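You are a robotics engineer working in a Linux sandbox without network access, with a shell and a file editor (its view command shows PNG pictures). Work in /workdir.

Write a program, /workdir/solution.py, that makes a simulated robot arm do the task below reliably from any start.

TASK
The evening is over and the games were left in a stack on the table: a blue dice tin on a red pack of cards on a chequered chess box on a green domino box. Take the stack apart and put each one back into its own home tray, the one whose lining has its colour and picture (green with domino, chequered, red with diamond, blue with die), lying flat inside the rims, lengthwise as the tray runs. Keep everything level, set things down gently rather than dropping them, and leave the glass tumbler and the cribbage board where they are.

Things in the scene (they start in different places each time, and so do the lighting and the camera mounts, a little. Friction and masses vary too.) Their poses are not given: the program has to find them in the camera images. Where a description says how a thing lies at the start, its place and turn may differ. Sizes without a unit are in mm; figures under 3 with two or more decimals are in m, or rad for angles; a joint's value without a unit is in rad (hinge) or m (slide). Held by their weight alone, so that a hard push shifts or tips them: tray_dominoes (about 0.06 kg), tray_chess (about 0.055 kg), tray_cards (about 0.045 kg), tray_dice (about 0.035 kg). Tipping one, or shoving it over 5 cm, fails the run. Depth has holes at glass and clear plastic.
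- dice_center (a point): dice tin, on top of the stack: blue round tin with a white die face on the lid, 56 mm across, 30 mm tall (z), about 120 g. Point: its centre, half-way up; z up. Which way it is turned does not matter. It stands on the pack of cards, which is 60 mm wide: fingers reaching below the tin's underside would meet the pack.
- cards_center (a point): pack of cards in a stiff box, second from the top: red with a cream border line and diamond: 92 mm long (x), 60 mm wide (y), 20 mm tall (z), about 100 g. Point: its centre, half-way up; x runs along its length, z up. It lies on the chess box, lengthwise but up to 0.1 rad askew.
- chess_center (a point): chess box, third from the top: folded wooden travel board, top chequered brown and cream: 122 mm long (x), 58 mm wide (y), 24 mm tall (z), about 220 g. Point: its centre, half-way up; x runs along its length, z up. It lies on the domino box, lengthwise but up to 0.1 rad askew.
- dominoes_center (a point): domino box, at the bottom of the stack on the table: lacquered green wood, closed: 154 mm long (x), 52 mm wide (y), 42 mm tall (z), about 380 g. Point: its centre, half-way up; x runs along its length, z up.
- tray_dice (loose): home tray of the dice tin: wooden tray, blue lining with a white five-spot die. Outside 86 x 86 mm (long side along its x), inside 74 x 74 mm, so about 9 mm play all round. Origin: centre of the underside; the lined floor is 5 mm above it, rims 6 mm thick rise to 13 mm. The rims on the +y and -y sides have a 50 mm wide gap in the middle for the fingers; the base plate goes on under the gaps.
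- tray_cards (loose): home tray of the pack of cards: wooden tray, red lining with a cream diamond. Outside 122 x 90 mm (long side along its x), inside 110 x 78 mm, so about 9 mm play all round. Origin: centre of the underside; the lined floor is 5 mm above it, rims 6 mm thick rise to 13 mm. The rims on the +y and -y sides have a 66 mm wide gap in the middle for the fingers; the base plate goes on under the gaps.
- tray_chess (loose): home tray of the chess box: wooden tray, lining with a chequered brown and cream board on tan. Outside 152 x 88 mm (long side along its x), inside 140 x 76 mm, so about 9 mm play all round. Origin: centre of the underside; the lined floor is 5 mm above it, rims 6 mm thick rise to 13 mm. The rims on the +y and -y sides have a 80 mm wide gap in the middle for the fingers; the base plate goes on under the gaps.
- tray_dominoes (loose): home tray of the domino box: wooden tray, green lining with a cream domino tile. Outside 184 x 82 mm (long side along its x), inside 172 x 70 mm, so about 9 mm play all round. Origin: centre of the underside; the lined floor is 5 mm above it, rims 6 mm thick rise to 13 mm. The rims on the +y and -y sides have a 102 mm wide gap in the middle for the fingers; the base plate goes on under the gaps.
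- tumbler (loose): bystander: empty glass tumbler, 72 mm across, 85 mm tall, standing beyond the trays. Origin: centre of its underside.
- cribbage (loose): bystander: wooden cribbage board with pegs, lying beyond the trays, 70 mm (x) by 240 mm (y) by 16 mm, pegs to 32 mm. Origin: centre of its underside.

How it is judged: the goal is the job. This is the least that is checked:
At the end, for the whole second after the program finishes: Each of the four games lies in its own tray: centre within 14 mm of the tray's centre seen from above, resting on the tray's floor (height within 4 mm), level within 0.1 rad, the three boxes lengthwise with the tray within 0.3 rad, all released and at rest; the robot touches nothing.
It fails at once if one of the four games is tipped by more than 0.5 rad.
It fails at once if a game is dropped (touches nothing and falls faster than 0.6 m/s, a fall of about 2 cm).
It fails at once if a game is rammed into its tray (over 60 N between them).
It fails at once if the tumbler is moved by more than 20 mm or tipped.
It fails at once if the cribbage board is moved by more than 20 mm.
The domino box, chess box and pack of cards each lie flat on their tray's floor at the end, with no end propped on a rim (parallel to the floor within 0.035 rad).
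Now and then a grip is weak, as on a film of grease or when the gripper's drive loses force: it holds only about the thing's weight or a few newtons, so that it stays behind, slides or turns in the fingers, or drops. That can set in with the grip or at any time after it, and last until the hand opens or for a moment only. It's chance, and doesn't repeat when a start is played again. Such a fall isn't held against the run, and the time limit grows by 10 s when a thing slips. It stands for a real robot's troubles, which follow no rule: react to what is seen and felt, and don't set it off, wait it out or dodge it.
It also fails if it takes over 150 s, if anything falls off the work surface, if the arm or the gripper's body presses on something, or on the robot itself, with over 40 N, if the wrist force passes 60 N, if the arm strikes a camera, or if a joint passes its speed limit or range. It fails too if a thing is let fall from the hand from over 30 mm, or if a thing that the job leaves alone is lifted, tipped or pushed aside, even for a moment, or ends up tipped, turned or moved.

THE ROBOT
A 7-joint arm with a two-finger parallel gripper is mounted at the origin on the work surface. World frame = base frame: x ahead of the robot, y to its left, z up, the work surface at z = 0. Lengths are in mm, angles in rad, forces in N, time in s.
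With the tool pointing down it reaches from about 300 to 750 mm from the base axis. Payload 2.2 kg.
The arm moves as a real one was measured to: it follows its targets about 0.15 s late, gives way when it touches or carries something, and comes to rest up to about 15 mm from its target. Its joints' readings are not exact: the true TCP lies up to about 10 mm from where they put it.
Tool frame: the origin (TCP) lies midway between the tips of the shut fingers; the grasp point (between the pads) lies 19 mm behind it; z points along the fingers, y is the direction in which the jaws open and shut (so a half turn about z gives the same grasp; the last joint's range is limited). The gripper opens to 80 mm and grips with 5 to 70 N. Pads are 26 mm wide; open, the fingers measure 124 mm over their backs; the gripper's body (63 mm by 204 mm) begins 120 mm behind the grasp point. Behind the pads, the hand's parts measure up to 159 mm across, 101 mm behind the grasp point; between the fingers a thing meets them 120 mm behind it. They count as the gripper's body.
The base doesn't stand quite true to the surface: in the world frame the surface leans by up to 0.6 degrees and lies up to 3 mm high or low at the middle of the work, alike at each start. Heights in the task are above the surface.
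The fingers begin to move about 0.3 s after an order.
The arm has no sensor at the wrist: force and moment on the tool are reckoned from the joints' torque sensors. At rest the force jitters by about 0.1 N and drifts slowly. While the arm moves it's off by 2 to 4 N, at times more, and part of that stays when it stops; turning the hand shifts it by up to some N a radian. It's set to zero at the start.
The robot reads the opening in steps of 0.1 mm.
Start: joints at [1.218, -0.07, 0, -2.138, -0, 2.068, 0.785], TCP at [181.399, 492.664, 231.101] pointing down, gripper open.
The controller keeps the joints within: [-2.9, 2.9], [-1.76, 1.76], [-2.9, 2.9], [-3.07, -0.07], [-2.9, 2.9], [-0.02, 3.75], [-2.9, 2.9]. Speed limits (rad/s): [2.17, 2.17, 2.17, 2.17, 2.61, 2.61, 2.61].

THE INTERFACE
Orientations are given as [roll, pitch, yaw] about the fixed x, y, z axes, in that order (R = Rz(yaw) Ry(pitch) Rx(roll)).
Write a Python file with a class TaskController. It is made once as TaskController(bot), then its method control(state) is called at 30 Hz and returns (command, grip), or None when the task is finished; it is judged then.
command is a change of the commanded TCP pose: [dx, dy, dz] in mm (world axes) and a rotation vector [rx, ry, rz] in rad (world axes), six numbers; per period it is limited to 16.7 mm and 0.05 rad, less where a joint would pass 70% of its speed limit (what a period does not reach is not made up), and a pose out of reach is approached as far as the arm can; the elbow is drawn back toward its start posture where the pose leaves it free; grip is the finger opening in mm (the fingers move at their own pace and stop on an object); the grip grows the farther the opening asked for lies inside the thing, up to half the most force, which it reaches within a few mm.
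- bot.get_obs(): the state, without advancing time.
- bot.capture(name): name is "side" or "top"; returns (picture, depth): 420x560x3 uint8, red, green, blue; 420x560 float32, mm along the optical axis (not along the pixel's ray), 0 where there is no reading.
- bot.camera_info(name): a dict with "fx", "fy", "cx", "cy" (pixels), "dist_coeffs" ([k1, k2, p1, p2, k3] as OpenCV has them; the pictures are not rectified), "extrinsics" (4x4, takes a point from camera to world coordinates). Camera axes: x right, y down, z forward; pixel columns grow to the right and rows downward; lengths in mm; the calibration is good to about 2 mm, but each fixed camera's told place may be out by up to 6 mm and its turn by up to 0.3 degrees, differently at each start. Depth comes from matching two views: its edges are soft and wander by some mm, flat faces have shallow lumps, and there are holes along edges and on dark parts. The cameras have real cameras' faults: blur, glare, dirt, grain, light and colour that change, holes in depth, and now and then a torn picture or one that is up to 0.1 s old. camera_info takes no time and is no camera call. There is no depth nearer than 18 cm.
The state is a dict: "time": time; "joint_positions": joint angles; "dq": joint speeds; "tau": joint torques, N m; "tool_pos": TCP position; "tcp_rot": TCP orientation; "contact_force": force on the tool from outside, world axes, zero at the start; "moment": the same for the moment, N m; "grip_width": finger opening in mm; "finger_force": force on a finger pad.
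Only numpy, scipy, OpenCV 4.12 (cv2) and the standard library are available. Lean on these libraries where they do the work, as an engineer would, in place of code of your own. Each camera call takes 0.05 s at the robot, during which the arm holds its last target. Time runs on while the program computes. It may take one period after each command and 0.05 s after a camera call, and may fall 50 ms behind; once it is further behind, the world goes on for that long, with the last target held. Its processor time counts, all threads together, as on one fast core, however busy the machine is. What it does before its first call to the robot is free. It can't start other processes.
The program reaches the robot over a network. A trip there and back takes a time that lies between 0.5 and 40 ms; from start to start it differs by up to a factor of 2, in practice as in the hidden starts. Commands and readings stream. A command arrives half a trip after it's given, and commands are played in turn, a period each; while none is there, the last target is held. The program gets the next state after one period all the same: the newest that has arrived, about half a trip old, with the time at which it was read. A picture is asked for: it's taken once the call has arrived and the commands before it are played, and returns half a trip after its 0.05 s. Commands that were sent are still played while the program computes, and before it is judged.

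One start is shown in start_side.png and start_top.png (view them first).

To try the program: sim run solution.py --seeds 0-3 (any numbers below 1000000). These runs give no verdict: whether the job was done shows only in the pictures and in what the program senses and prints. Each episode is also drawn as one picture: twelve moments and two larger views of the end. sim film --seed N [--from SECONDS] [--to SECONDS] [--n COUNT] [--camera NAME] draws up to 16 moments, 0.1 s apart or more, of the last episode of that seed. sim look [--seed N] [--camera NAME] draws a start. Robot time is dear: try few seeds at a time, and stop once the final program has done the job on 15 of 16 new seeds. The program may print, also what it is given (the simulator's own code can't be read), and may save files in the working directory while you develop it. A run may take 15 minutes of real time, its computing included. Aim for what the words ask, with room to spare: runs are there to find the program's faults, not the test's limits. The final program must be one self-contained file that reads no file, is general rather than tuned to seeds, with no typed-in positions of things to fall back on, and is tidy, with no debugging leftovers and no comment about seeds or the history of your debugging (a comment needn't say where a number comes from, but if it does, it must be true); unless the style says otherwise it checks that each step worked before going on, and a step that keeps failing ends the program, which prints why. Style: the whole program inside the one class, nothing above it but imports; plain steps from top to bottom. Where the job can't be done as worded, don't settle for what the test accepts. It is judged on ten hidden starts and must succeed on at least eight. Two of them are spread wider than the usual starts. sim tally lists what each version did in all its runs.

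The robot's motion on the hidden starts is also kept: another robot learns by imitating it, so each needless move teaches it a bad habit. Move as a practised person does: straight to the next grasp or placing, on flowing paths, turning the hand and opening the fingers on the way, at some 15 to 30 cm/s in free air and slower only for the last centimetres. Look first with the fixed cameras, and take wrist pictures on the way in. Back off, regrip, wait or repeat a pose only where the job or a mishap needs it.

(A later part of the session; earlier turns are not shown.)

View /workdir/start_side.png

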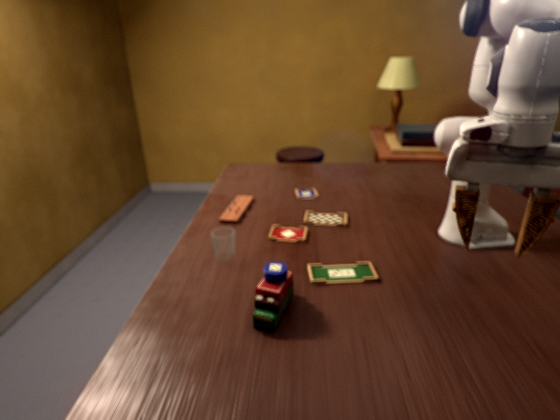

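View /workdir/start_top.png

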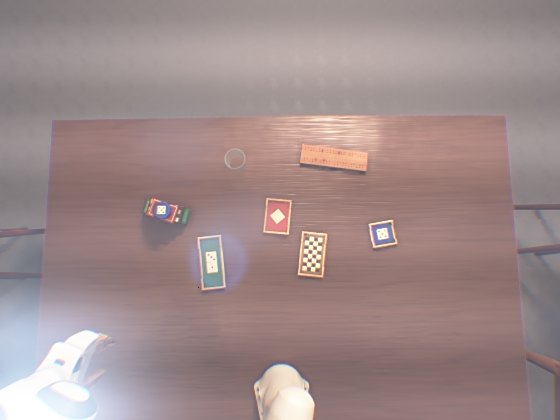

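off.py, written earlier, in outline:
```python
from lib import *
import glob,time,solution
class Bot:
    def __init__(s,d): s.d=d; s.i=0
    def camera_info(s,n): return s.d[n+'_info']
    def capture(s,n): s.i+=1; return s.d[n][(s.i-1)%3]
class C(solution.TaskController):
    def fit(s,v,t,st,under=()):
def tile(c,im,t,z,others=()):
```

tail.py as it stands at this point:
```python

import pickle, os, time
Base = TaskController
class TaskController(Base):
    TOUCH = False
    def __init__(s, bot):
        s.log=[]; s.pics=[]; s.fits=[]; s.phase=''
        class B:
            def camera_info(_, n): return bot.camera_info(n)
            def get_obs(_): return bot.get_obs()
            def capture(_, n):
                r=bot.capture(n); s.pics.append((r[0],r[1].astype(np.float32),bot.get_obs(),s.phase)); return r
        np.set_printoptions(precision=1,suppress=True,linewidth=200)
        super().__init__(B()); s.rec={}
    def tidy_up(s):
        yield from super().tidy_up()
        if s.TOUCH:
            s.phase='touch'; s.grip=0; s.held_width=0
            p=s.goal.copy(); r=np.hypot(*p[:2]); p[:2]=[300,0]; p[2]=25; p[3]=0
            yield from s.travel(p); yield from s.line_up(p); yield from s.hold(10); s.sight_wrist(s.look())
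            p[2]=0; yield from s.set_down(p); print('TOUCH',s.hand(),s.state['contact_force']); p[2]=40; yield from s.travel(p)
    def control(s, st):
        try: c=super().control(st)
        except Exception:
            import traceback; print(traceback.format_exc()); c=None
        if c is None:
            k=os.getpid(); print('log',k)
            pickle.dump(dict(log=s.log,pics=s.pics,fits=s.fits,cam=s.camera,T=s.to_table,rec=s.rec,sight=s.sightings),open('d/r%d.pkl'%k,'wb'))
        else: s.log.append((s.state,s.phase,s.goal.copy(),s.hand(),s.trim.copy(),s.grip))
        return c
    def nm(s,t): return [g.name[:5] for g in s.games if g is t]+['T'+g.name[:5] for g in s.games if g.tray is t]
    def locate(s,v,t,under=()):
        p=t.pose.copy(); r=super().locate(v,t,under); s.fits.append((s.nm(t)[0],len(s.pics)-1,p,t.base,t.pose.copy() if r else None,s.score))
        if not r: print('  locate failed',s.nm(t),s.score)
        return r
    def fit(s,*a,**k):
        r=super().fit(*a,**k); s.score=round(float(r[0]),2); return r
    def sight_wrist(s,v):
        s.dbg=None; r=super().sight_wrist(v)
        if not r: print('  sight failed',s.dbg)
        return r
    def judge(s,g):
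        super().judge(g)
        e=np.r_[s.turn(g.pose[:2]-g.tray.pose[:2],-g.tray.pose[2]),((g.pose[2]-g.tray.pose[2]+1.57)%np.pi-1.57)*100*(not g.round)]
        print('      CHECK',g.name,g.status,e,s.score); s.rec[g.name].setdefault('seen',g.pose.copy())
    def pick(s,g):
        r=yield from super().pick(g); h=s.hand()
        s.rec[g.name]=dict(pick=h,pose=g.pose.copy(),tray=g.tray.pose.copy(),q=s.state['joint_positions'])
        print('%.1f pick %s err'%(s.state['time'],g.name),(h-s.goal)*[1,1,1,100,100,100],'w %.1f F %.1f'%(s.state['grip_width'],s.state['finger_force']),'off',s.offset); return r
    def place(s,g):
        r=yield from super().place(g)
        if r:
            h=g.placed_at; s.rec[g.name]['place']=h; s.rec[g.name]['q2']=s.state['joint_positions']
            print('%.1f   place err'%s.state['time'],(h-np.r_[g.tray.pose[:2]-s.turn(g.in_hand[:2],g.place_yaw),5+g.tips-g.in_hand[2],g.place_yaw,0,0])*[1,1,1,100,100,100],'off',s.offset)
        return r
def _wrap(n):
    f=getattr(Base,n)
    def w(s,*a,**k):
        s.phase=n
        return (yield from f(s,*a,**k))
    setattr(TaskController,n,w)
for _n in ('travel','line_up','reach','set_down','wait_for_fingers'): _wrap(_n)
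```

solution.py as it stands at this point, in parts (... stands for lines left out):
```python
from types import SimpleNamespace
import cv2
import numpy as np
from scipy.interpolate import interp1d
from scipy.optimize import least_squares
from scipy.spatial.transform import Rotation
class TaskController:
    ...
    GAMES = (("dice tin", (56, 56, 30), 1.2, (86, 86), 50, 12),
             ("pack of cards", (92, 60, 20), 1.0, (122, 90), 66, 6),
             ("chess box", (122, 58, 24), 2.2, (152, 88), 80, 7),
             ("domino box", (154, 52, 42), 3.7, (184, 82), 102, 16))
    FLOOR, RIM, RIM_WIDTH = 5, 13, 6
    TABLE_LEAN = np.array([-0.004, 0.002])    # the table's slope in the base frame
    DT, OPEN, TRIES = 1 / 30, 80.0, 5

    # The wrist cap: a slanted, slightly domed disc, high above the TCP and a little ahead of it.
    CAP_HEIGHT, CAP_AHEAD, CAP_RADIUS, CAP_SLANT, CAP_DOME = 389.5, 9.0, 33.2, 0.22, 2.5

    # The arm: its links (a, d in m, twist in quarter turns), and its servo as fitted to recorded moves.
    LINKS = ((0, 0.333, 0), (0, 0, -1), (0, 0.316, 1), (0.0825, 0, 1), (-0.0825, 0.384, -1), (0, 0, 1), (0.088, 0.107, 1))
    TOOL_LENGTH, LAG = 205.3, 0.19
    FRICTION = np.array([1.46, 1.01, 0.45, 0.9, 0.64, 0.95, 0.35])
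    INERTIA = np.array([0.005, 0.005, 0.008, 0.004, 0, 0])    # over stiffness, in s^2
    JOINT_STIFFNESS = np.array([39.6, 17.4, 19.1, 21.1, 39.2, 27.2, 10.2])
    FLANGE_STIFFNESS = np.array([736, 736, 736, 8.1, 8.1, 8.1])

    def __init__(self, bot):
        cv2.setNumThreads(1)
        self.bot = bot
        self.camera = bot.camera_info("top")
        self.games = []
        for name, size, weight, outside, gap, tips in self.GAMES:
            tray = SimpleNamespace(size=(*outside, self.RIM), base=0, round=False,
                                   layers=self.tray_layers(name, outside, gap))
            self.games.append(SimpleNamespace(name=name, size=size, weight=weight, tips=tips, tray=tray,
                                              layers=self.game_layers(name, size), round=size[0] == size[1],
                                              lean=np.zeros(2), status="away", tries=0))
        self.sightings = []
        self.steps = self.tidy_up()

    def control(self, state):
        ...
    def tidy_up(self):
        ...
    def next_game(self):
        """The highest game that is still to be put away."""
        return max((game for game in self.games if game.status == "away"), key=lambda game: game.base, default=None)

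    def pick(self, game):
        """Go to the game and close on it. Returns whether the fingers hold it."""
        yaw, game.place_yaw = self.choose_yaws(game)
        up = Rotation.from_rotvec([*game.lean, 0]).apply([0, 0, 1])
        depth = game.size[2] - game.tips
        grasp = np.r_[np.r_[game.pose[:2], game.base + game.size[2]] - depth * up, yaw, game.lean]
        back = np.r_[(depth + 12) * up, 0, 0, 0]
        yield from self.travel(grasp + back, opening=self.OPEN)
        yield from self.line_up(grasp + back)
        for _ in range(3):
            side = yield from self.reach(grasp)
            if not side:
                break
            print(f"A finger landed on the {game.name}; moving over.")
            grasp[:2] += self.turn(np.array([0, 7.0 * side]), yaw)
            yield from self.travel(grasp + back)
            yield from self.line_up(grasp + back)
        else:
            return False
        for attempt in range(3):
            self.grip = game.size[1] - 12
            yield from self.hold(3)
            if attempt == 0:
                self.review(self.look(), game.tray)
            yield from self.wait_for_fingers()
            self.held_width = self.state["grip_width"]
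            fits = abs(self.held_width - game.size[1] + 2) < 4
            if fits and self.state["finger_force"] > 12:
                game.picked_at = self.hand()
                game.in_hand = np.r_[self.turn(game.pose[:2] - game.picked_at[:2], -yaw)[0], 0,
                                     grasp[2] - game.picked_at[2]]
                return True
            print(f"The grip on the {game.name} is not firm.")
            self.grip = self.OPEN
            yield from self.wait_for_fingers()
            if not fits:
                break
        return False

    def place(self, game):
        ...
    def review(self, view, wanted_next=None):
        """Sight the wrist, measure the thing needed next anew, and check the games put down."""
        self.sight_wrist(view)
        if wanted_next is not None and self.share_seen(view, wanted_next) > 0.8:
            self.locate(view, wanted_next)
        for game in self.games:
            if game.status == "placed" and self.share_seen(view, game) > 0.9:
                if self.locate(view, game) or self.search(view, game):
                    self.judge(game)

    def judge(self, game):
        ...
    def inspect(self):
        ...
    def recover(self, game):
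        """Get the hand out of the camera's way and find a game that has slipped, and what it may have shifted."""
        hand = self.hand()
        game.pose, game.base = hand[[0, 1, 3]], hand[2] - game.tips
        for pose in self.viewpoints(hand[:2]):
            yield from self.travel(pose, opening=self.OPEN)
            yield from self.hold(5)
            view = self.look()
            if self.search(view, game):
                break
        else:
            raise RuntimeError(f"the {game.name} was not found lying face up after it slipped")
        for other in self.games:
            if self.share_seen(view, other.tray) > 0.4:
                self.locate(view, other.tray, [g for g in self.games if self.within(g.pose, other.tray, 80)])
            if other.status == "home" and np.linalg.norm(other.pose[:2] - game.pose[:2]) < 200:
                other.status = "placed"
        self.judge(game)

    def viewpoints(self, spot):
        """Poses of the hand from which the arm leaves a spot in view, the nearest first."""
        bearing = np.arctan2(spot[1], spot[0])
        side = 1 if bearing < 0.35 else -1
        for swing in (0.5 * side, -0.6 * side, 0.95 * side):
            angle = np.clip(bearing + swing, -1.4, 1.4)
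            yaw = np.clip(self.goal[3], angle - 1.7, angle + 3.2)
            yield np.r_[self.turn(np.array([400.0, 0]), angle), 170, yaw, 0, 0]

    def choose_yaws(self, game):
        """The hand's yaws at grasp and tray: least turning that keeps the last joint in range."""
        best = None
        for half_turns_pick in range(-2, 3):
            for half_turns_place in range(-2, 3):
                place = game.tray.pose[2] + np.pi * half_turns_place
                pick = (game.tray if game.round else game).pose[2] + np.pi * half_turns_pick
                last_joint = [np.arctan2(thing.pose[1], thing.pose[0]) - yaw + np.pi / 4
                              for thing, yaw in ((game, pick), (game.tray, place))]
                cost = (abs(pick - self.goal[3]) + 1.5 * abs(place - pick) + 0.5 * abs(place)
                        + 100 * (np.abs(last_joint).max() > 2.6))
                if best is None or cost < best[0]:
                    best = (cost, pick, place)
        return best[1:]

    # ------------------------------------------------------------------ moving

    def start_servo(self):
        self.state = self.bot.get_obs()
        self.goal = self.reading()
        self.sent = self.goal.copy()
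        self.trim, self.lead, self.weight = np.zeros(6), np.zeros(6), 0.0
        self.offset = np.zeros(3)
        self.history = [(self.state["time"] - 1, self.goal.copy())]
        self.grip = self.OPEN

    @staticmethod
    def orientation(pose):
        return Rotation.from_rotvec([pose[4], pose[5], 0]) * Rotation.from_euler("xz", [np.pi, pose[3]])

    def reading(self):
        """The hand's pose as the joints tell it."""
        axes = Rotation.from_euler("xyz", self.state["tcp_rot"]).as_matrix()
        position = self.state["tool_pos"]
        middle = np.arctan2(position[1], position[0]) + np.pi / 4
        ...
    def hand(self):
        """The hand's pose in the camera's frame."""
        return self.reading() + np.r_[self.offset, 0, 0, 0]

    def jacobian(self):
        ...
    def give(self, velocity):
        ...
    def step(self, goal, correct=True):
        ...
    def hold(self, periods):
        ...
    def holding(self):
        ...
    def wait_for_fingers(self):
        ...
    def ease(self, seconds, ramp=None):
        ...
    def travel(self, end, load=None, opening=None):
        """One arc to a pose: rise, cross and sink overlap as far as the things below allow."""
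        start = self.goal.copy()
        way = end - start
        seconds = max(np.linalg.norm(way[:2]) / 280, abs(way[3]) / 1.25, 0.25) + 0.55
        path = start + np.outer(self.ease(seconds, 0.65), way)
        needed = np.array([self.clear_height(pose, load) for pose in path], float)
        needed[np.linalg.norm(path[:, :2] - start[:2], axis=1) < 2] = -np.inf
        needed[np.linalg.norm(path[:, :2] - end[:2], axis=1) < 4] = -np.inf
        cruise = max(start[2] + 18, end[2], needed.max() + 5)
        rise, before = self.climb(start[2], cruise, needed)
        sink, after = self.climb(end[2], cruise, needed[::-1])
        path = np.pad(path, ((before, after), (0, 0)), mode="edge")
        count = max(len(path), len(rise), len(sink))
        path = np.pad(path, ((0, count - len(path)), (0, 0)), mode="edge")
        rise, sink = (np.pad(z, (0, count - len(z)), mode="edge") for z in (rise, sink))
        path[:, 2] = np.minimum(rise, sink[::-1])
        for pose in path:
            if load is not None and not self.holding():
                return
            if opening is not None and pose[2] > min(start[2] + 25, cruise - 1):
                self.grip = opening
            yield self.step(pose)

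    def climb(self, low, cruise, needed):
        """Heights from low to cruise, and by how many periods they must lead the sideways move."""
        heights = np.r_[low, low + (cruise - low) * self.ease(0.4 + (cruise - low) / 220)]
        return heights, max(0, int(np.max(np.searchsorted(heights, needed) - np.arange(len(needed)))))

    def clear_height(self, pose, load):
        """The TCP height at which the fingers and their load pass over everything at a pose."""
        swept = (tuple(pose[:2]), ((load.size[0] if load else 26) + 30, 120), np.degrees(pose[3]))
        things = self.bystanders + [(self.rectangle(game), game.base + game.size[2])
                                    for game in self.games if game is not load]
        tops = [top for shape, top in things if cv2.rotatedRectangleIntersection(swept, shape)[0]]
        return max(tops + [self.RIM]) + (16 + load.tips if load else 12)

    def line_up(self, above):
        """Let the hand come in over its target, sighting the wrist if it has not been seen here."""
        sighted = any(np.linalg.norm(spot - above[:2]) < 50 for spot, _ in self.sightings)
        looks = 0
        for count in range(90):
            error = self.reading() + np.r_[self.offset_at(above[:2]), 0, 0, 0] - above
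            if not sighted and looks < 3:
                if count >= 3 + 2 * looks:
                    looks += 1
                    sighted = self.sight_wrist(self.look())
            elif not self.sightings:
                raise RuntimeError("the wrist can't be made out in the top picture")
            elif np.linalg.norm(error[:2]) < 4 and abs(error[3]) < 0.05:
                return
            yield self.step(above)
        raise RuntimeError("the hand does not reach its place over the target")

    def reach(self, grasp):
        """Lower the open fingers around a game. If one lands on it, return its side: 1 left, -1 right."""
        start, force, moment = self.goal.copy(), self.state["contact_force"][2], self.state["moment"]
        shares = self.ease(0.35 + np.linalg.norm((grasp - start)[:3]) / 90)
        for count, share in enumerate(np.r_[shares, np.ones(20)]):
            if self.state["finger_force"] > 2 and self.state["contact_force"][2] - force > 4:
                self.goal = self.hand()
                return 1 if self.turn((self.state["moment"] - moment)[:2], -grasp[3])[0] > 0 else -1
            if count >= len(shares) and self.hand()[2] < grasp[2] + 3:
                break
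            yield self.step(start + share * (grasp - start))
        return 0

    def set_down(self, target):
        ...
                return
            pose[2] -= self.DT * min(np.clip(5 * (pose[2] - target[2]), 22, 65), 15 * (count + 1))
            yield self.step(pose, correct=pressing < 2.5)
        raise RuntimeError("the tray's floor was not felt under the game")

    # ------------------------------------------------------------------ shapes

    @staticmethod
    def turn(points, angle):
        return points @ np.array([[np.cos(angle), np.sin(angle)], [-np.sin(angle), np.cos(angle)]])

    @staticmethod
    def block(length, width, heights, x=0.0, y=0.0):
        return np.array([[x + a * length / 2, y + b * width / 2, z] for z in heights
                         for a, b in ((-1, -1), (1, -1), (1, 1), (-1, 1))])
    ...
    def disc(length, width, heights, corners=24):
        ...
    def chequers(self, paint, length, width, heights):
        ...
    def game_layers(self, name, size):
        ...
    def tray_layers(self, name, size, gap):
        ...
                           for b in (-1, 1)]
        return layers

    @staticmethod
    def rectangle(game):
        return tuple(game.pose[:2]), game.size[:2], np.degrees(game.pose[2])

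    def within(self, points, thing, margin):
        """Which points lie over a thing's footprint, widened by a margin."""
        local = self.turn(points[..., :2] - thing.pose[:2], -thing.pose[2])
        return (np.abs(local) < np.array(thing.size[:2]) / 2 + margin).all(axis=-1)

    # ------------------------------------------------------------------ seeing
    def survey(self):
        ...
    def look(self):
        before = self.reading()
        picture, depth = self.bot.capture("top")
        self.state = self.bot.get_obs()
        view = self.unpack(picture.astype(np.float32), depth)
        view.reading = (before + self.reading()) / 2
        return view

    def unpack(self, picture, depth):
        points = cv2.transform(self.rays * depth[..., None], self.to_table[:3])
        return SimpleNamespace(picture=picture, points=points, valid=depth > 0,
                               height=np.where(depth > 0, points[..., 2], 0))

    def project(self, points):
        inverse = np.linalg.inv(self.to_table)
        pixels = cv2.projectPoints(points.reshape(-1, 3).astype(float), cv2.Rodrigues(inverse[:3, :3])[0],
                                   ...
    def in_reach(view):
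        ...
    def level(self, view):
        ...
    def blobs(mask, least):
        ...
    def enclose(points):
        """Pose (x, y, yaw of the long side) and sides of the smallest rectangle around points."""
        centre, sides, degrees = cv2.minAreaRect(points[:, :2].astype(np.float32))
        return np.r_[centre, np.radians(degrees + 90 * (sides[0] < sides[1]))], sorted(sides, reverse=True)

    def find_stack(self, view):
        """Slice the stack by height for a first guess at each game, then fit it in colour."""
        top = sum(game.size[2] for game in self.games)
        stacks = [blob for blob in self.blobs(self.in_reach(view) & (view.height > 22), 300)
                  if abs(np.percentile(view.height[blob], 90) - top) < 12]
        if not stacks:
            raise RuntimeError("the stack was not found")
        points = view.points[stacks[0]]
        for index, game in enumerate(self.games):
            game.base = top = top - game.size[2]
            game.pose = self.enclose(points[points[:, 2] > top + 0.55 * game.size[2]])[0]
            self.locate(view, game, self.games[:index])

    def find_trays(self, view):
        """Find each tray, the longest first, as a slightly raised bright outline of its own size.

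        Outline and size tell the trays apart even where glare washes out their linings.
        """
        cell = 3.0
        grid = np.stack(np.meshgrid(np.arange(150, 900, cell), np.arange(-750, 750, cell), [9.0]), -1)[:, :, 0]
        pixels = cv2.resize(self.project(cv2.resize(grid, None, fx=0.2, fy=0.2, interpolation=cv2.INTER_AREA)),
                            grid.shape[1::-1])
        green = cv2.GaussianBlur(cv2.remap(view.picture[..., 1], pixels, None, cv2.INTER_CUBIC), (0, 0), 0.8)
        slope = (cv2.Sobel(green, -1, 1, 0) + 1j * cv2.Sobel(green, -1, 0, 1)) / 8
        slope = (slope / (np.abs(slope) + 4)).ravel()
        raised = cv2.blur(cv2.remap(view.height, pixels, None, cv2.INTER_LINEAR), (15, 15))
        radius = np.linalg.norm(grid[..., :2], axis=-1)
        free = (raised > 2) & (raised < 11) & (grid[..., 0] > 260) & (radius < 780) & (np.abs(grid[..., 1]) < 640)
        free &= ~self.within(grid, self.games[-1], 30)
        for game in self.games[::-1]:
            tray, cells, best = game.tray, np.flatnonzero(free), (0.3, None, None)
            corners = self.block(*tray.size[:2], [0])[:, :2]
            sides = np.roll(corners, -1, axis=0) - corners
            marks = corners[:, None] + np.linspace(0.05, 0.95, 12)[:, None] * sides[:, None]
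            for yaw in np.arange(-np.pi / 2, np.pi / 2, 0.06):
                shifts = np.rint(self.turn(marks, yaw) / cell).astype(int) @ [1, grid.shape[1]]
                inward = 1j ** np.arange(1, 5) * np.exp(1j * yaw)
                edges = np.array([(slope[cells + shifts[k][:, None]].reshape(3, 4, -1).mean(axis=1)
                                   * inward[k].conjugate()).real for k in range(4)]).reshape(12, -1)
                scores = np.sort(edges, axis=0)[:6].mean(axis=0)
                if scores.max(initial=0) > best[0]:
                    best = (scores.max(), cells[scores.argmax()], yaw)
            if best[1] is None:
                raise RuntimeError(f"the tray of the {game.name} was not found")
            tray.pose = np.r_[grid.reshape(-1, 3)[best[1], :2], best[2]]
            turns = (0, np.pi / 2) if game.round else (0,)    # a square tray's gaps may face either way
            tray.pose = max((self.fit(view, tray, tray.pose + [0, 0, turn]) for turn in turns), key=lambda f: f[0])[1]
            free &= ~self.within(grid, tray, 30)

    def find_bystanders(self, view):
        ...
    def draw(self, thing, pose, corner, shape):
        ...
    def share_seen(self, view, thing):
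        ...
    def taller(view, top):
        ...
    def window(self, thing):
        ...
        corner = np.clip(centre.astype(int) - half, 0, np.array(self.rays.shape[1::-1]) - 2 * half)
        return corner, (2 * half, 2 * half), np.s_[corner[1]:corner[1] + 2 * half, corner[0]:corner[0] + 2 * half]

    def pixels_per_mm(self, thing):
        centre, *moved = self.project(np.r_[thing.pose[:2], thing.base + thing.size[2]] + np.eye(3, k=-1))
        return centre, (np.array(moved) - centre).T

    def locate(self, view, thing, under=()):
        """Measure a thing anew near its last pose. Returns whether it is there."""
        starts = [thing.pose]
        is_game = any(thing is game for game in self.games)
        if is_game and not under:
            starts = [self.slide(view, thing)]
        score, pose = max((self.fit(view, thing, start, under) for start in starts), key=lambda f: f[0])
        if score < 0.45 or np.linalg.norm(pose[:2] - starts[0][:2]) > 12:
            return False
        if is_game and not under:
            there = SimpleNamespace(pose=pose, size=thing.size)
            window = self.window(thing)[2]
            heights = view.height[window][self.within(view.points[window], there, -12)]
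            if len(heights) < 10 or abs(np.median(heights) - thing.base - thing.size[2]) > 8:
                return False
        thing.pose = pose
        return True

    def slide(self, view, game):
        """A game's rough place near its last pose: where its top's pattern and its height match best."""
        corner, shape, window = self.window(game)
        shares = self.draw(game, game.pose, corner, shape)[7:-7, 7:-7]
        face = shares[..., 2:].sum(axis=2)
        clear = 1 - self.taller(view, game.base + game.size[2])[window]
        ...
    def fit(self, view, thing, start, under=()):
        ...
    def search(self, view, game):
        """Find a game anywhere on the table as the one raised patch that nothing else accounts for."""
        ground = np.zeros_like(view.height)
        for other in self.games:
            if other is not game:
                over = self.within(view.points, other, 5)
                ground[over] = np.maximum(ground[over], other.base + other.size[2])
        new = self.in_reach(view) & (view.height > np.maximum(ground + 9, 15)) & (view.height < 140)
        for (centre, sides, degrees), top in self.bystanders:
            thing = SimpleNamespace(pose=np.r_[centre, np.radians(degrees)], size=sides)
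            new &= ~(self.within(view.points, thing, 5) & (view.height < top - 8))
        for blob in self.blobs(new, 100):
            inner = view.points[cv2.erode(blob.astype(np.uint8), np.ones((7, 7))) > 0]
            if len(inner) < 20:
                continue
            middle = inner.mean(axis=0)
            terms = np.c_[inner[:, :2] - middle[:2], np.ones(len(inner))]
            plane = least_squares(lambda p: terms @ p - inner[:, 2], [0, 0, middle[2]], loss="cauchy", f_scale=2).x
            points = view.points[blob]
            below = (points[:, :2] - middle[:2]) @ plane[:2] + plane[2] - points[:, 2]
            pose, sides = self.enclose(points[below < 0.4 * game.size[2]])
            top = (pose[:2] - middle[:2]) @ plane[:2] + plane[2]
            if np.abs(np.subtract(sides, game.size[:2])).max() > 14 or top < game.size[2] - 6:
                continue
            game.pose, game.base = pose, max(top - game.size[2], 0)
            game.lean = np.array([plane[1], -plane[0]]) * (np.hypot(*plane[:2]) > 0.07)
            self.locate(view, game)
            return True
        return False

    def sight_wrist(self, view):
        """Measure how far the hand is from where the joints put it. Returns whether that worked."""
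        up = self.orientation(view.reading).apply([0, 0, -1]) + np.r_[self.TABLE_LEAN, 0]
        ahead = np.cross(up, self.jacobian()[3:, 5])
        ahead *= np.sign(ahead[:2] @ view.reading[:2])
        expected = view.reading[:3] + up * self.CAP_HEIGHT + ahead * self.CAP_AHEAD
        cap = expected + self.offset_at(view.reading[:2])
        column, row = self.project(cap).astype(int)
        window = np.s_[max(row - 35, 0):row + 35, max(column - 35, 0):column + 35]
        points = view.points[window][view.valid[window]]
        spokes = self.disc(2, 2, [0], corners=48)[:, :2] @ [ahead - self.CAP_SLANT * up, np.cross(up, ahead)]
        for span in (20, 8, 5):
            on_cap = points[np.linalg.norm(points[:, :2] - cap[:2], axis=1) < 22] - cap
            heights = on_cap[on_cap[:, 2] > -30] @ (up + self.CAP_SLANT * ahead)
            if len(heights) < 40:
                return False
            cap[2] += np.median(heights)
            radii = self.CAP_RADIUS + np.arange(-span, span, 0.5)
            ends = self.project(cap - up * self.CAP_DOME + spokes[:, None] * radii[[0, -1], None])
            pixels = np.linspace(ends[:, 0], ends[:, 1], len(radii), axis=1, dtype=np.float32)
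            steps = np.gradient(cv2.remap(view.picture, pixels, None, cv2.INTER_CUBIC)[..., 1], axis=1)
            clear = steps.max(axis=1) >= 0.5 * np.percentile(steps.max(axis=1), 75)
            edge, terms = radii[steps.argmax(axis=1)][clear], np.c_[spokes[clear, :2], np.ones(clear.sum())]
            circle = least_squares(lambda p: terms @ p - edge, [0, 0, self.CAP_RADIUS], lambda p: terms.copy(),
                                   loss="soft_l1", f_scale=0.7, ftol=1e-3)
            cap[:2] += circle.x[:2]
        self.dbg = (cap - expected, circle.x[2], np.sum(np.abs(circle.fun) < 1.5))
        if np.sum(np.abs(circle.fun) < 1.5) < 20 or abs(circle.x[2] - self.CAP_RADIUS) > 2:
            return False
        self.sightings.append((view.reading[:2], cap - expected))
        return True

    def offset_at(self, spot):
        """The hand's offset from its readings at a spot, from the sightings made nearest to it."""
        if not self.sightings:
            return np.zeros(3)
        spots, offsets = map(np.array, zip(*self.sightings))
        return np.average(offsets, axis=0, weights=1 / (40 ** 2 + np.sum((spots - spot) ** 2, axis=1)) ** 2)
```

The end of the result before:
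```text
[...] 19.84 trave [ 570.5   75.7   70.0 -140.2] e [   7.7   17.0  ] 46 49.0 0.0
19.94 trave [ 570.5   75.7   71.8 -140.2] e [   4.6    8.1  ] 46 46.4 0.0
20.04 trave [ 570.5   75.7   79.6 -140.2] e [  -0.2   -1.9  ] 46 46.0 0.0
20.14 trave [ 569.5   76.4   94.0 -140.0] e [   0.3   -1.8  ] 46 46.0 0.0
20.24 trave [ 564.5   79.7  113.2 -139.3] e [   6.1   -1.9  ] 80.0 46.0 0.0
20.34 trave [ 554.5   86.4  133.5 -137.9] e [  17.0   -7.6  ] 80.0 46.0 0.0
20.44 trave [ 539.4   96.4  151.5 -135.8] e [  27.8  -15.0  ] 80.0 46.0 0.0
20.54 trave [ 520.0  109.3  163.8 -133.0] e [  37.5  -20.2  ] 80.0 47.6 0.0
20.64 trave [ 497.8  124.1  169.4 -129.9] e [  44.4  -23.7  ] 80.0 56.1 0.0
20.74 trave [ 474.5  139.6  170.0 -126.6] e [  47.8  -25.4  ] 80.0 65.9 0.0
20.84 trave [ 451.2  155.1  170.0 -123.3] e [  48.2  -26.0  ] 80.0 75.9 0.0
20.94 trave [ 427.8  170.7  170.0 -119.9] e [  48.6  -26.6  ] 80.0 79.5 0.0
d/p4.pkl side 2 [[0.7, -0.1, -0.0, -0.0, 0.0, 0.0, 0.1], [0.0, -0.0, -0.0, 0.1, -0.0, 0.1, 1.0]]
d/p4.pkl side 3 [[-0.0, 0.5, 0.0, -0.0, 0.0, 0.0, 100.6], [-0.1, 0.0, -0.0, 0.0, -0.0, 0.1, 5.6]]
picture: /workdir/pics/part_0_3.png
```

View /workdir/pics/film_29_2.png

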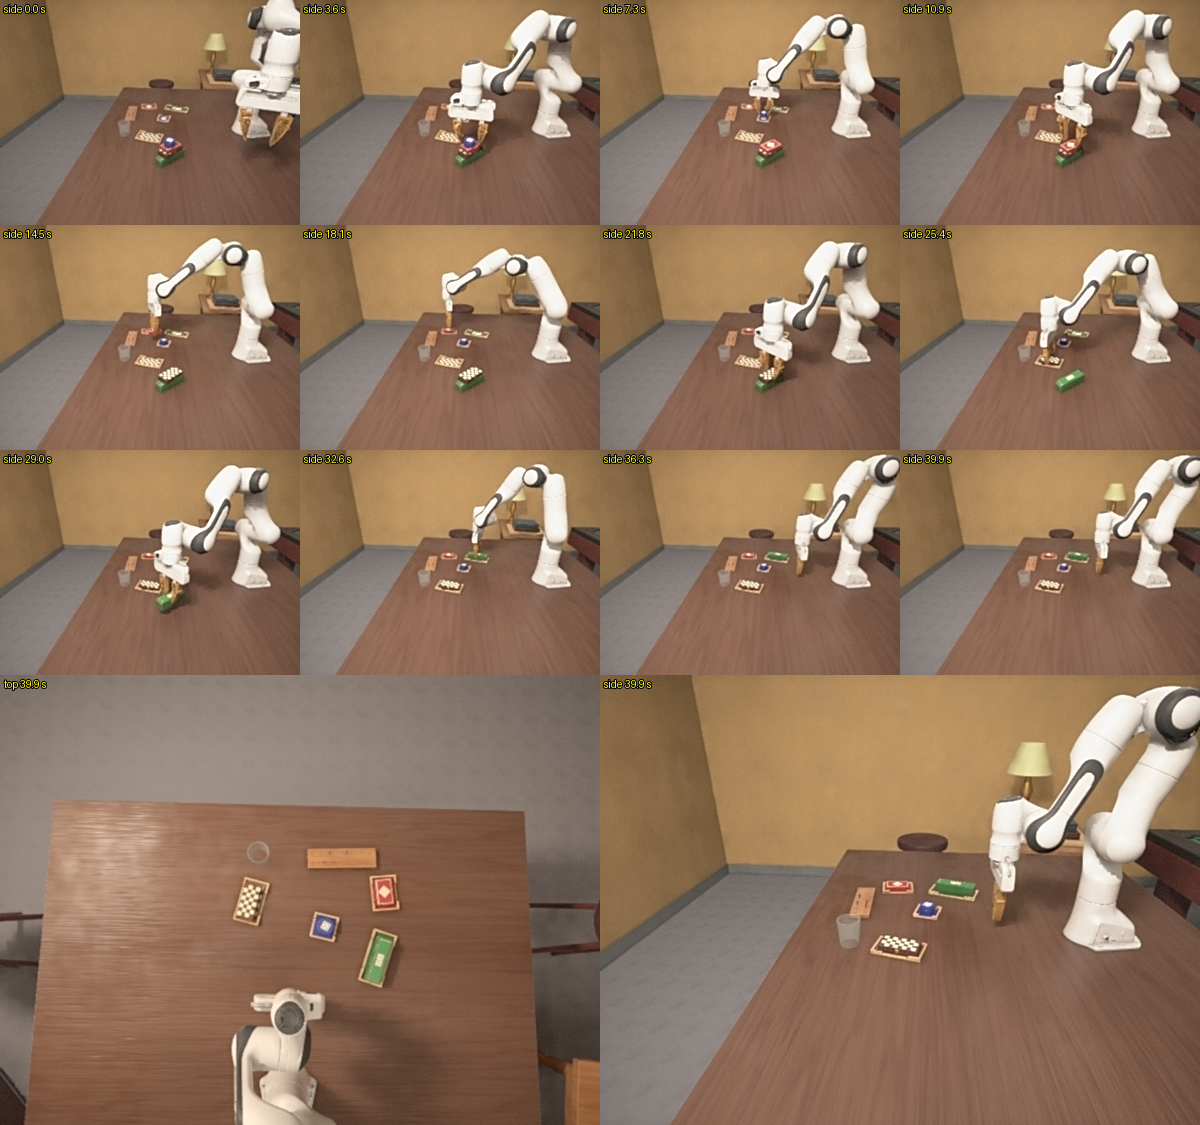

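```bash
cd /workdir; python3 - <<'E'
s=open('solution.py').read()
def cut(a,b,new):
    global s
    i=s.index(a); j=s.index(b,i) if b else len(s); s=s[:i]+new+s[j:]
def rep(a,b):
    global s
    assert a in s,a
    s=s.replace(a,b)
cut('    # The wrist cap:','\n    # The arm: its','''    # The wrist cap, a slanted and slightly domed disc, and its place from the true fingertips
    # (ahead, to the left, up) as measured from trial placings and touches of the table.
    CAP_RADIUS, CAP_SLANT, CAP_DOME = 33.2, 0.22, 2.5
    CAP_PLACE = np.array([7.5, -4.2, 389.0])
''')
rep("view.reading[:3] + up * self.CAP_HEIGHT + ahead * self.CAP_AHEAD","view.reading[:3] + self.CAP_PLACE @ [ahead, np.cross(up, ahead), up]")
rep("        self.sightings = []\n","        self.sightings, self.lessons, self.bias = [], [], np.zeros(2)\n")
cut('        """The highest game','    def pick','''        return next((game for game in self.games if game.status == "away"), None)

''')
rep('''        return self.reading() + np.r_[self.offset, 0, 0, 0]
''','''        reading = self.reading()
        return reading + np.r_[self.offset_at(reading[:2]), 0, 0, 0]
''')
rep("error = self.reading() + np.r_[self.offset_at(above[:2]), 0, 0, 0] - above","error = self.hand() - above")
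rep('''        return np.average(offsets, axis=0, weights=1 / (40 ** 2 + np.sum((spots - spot) ** 2, axis=1)) ** 2)
''','''        weights = 1 / (40 ** 2 + np.sum((spots - spot) ** 2, axis=1)) ** 2
        return weights @ offsets / weights.sum() + np.r_[self.turn(self.bias, np.arctan2(spot[1], spot[0])), 0]

    def learn(self, game):
        """From where a game came to lie, estimate how far the fingertips still are from where they are thought."""
        effect, at_pick = (self.turn(np.eye(2), np.arctan2(hand[1], hand[0]) - hand[3]).T
                           for hand in (game.placed_at, game.picked_at))
        effect[0] -= at_pick[0]
        miss = self.turn(game.pose[:2] - game.placed_at[:2], -game.placed_at[3]) - game.in_hand[:2]
        self.lessons.append((effect, np.clip(miss, -6, 6) + effect @ game.bias))
        effects, misses = map(np.concatenate, zip(*self.lessons))
        self.bias = np.linalg.solve(effects.T @ effects + 1.5 * np.eye(2), effects.T @ misses)
''')
rep("                game.picked_at = self.hand()\n","                game.picked_at, game.bias = self.hand(), self.bias\n")
rep('''            self.locate(view, wanted_next)
''','''            if not self.locate(view, wanted_next) and wanted_next is self.next_game():
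                self.search(view, wanted_next)
''')
rep('''                    self.judge(game)

    def judge''','''                    self.learn(game)
                    self.judge(game)

    def judge''')
# recover: re-check neighbours at once
cut('        for other in self.games:\n            if self.share_seen(view, other.tray)','    def viewpoints','''        for other in self.games:
            if self.share_seen(view, other.tray) > 0.3:
                self.locate(view, other.tray, [g for g in self.games if self.within(g.pose, other.tray, 80)])
            if other is game or (other.status == "home" and self.share_seen(view, other) > 0.9
                                 and self.locate(view, other)):
                self.judge(other)

''')
cut('    def choose_yaws','    # ------------------------------------------------------------------ moving','''    def choose_yaws(self, game):
        """The hand's yaws at grasp and tray: the least turning, with room for the fingers and the last joint."""
        half_turns = np.pi * np.arange(-2, 3)
        picks = game.tray.pose[2] + np.pi / 4 * np.arange(-6, 7) if game.round else game.pose[2] + half_turns
        options = []
        for pick in picks:
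            blocked = self.highest((tuple(game.pose[:2]), (30, 105), np.degrees(pick)), game) > game.base + game.tips
            for place in game.tray.pose[2] + half_turns:
                last_joint = [np.arctan2(thing.pose[1], thing.pose[0]) - yaw + np.pi / 4
                              for thing, yaw in ((game, pick), (game.tray, place))]
                cost = abs(pick - self.goal[3]) + 1.5 * abs(place - pick) + 0.5 * abs(place)
                options.append((cost + 10 * blocked + 100 * (np.abs(last_joint).max() > 2.6), pick, place))
        return min(options)[1:]

''')
rep("cruise = max(start[2] + 18, end[2], needed.max() + 5)","cruise = max(start[2], end[2], needed.max() + 5)")
cut('    def climb','    def line_up','''    def climb(self, low, cruise, needed):
        """Heights from low to cruise, as gradual as is free, and the periods by which they lead the crossing."""
        quickest = 0.4 + (cruise - low) / 220
        options = []
        for seconds in np.linspace(max(quickest, 0.85 * len(needed) * self.DT), quickest, 6):
            heights = np.r_[low, low + (cruise - low) * self.ease(seconds)]
            options.append((heights, max(0, np.max(np.searchsorted(heights, needed) - np.arange(len(needed))))))
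        return min(options, key=lambda option: option[1])

    def clear_height(self, pose, load):
        """The TCP height at which the fingers and their load pass over everything at a pose."""
        swept = (tuple(pose[:2]), ((load.size[0] if load else 26) + 30, 120), np.degrees(pose[3]))
        return max(self.highest(swept, load), self.RIM) + (16 + load.tips - load.in_hand[2] if load else 12)

    def highest(self, area, but):
        """The top of the tallest bystander or game (but one) that reaches into a rectangle."""
        things = self.bystanders + [((tuple(game.pose[:2]), game.size[:2], np.degrees(game.pose[2])),
                                     game.base + game.size[2]) for game in self.games if game is not but]
        return max((top for shape, top in things if cv2.rotatedRectangleIntersection(area, shape)[0]), default=0)

''')
cut('    @staticmethod\n    def rectangle','    def within','')
rep("side = yield from self.reach(grasp)","side = yield from self.reach(grasp, depth)")
rep("def reach(self, grasp):","def reach(self, grasp, depth):")
rep('''                self.goal = self.hand()
''','''                self.goal[2] = self.hand()[2] + 1
                if self.hand()[2] < grasp[2] + depth - 4.5:    # beside the game already, on a rim: grip here
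                    break
''')
rep('''        return SimpleNamespace(picture=picture, points=points, valid=depth > 0,
                               height=np.where(depth > 0, points[..., 2], 0))
''','''        height = np.where(depth > 0, points[..., 2], 0).astype(np.float32)
        return SimpleNamespace(picture=np.dstack([picture, 2 * np.clip(height, -5, self.RIM)]),
                               points=points, height=height, valid=depth > 0)
''')
rep('''    def unpack(self, picture, depth):
''','''    def unpack(self, picture, depth):
        """A view: each pixel's point and height, and its colour with low relief as a fourth channel against glare."""
''')
rep("cv2.remap(view.picture[..., 1], pixels, None, cv2.INTER_CUBIC), (0, 0), 0.8)","cv2.remap(view.picture @ np.float32([0, 0.6, 0.4, 1]), pixels, None, cv2.INTER_CUBIC),\n                                  (0, 0), 0.8)")
rep("green = cv2.GaussianBlur","bright = cv2.GaussianBlur"); rep("cv2.Sobel(green","cv2.Sobel(bright")
rep("(0.3, None, None)","(0.15, None, None)")
rep('''        centre, sides, degrees = cv2.minAreaRect(points[:, :2].astype(np.float32))
        return np.r_[centre, np.radians(degrees + 90 * (sides[0] < sides[1]))], sorted(sides, reverse=True)
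''','''        _, sides, degrees = cv2.minAreaRect(points[:, :2].astype(np.float32))
        yaw = np.radians(degrees + 90 * (sides[0] < sides[1]))
        ends = np.percentile(self.turn(points[:, :2], -yaw), [2, 98], axis=0)
        return np.r_[self.turn(ends.mean(axis=0), yaw), yaw], (ends[1] - ends[0]) / 0.96
''')
rep('''    @staticmethod
    def enclose(points):
        """Pose (x, y, yaw of the long side) and sides of the smallest rectangle around points."""''','''    def enclose(self, points):
        """Pose (x, y, yaw of the long side) and sides of the rectangle that some points fill."""''')
cut('        for index, game in enumerate(self.games):\n            game.base = top','    def find_trays','''        red, green = view.picture[..., :1], view.picture[..., 1:2]
        greenness = SimpleNamespace(picture=1200 * (green - red) / (view.picture[..., :3].sum(2, keepdims=True) + 40),
                                    height=view.height)
        for index, game in enumerate(self.games):
            game.base = top = top - game.size[2]
            game.pose = self.enclose(points[points[:, 2] > top + 0.55 * game.size[2]])[0]
            # Only the ends of the domino box show, often in shadow: its hue marks them best.
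            self.locate(greenness if game.name == "domino box" else view, game, self.games[:index])

''')
cut('    def locate','    def slide','''    def locate(self, view, thing, under=()):
        """Measure a thing anew near its last pose, perhaps under some games. Returns whether it is there."""
        is_game = any(thing is game for game in self.games)
        starts = [thing.pose]
        if is_game:
            starts = starts + [np.r_[under[-1].pose[:2], thing.pose[2]]] if under else [self.slide(view, thing)]
        score, pose = max((self.fit(view, thing, start, under) for start in starts), key=lambda found: found[0])
        if score < 0.5 or np.linalg.norm(pose[:2] - starts[0][:2]) > 12:
            return False
        if is_game and not under:
            window = self.window(thing)[2]
            on_top = self.within(view.points[window], SimpleNamespace(pose=pose, size=thing.size), -12)
            heights = view.height[window][on_top]
            if len(heights) < 10 or abs(np.median(heights) - thing.base - thing.size[2]) > 8:
                return False
        thing.pose = pose
        return True

''')
open('solution.py','w').write(s)
s=open('tail.py').read()
rep("e,s.score)","e,s.score,'bias',s.bias)")
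rep("        s.rec[g.name]=dict(","        s.rec[g.name]=dict(bias=s.bias,")
open('tail.py','w').write(s)
E
cat > o4.py <<'E'
from off import *
for f in sorted(glob.glob('d/p*.pkl')):
    d=pickle.load(open(f,'rb')); c=C(Bot(d)); c.out=[]; c.survey(); ref=[g.tray.pose for g in c.games]; ch=c.games[2].pose
    st=[np.r_[c.turn(g.pose[:2]-ch[:2],-ch[2]),((g.pose[2]-ch[2]+1.57)%np.pi-1.57)*50].round().astype(int) for g in (c.games[1],c.games[3])]
    d['top']=[(0*a+255,b) for a,b in d['top']]; c=C(Bot(d)); c.out=[]
    try: c.survey()
    except RuntimeError as e: print(f,*st,e); continue
    print(f,*st,'| white:',*[np.r_[g.tray.pose[:2]-r[:2],((g.tray.pose[2]-r[2]+.785)%1.5708-.785)*50].round().astype(int) for g,r in zip(c.games,ref)])
E
OMP_NUM_THREADS=1 python3 o4.py
```

```text
d/p0.pkl [ 0 -1  3] [-4  1  0] | white: [-1  2  1] [-3  0  2] [-1 -1  0] [-1  1  0]
d/p1.pkl [1 1 0] [ 2  2 -1] | white: [ 0 -2  1] [-2 -2 -1] [-1 -2 -1] [ 0 -1  1]
d/p12873.pkl [-6  1  1] [ 3 -3  1] | white: [-1  1  3] [1 3 0] [-3 -4  0] [2 2 1]
d/p12876.pkl [-2  1 -5] [-6 -2 -4] | white: [ 1 -3  0] [ 2 -3 -2] [-1  2  0] [-3  5  1]
d/p12877.pkl [ 0 -3  0] [-1 -3  0] | white: [-1 -1 -1] [-3 -2  0] [ 0  2 -4] [ 0  1 -1]
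d/p12878.pkl [1 0 3] [-3 -3  1] | white: [ 1  1 -2] [ 1  2 -1] [-1  1  0] [ 0 -3  1]
d/p14252.pkl [-2 -1  3] [ 1 -1  2] | white: [2 1 0] [ 0 -2  1] [-5  0 -3] [-1  0 -1]
d/p14255.pkl [ 4  2 -2] [3 0 2] | white: [-1 -1  0] [-3 -2 -1] [-3 -4 -1] [0 2 1]
d/p14258.pkl [-1 -1  3] [ 5 -1 -4] | white: [-1  2  1] [ 0  0 -1] [-1  0  1] [-1 -2  1]
d/p14261.pkl [ 3  0 -3] [ 3  1 -5] | white: [ 0  2 -2] [-1  3  0] [ 0 -2  0] [-2  3  0]
d/p15650.pkl [ 4 -2 -4] [-1  0  5] | white: [ 0 -3 -2] [-4 -3  3] [1 2 1] [-2 -2  1]
d/p15683.pkl [1 1 4] [ 3 -2 -2] | white: [0 2 2] [-1 -2 -1] [-1 -1  1] [ 1  1 -1]
d/p15686.pkl [3 2 3] [6 3 2] | white: [-1 -1  2] [ 1  4 -1] [ 0 -3 -2] [-2 -1  1]
d/p15689.pkl [-3  2  5] [-3  0 -3] | white: [ 1 -1  0] [-2  5 -1] [0 0 0] [-1  0  0]
d/p2.pkl [2 2 1] [ 0 -2  0] | white: [-4  1  1] [1 3 0] [-2  0  1] [-3 -3 -1]
d/p3.pkl [-2  1  5] [-2  3 -2] | white: [-1  1 -2] [0 1 1] [ 0 -3 -1] [ 4 -1 -1]
d/p4.pkl [-6  1  0] [-9  1 -1] | white: [3 3 1] [ 3 -1 -2] [ 1  2 -2] [ 1 -5  0]
d/p5.pkl [-3  2 -4] [-3  3 -3] | white: [-1  2  1] [-2 -1  0] [-2  2 -1] [1 2 1]
```

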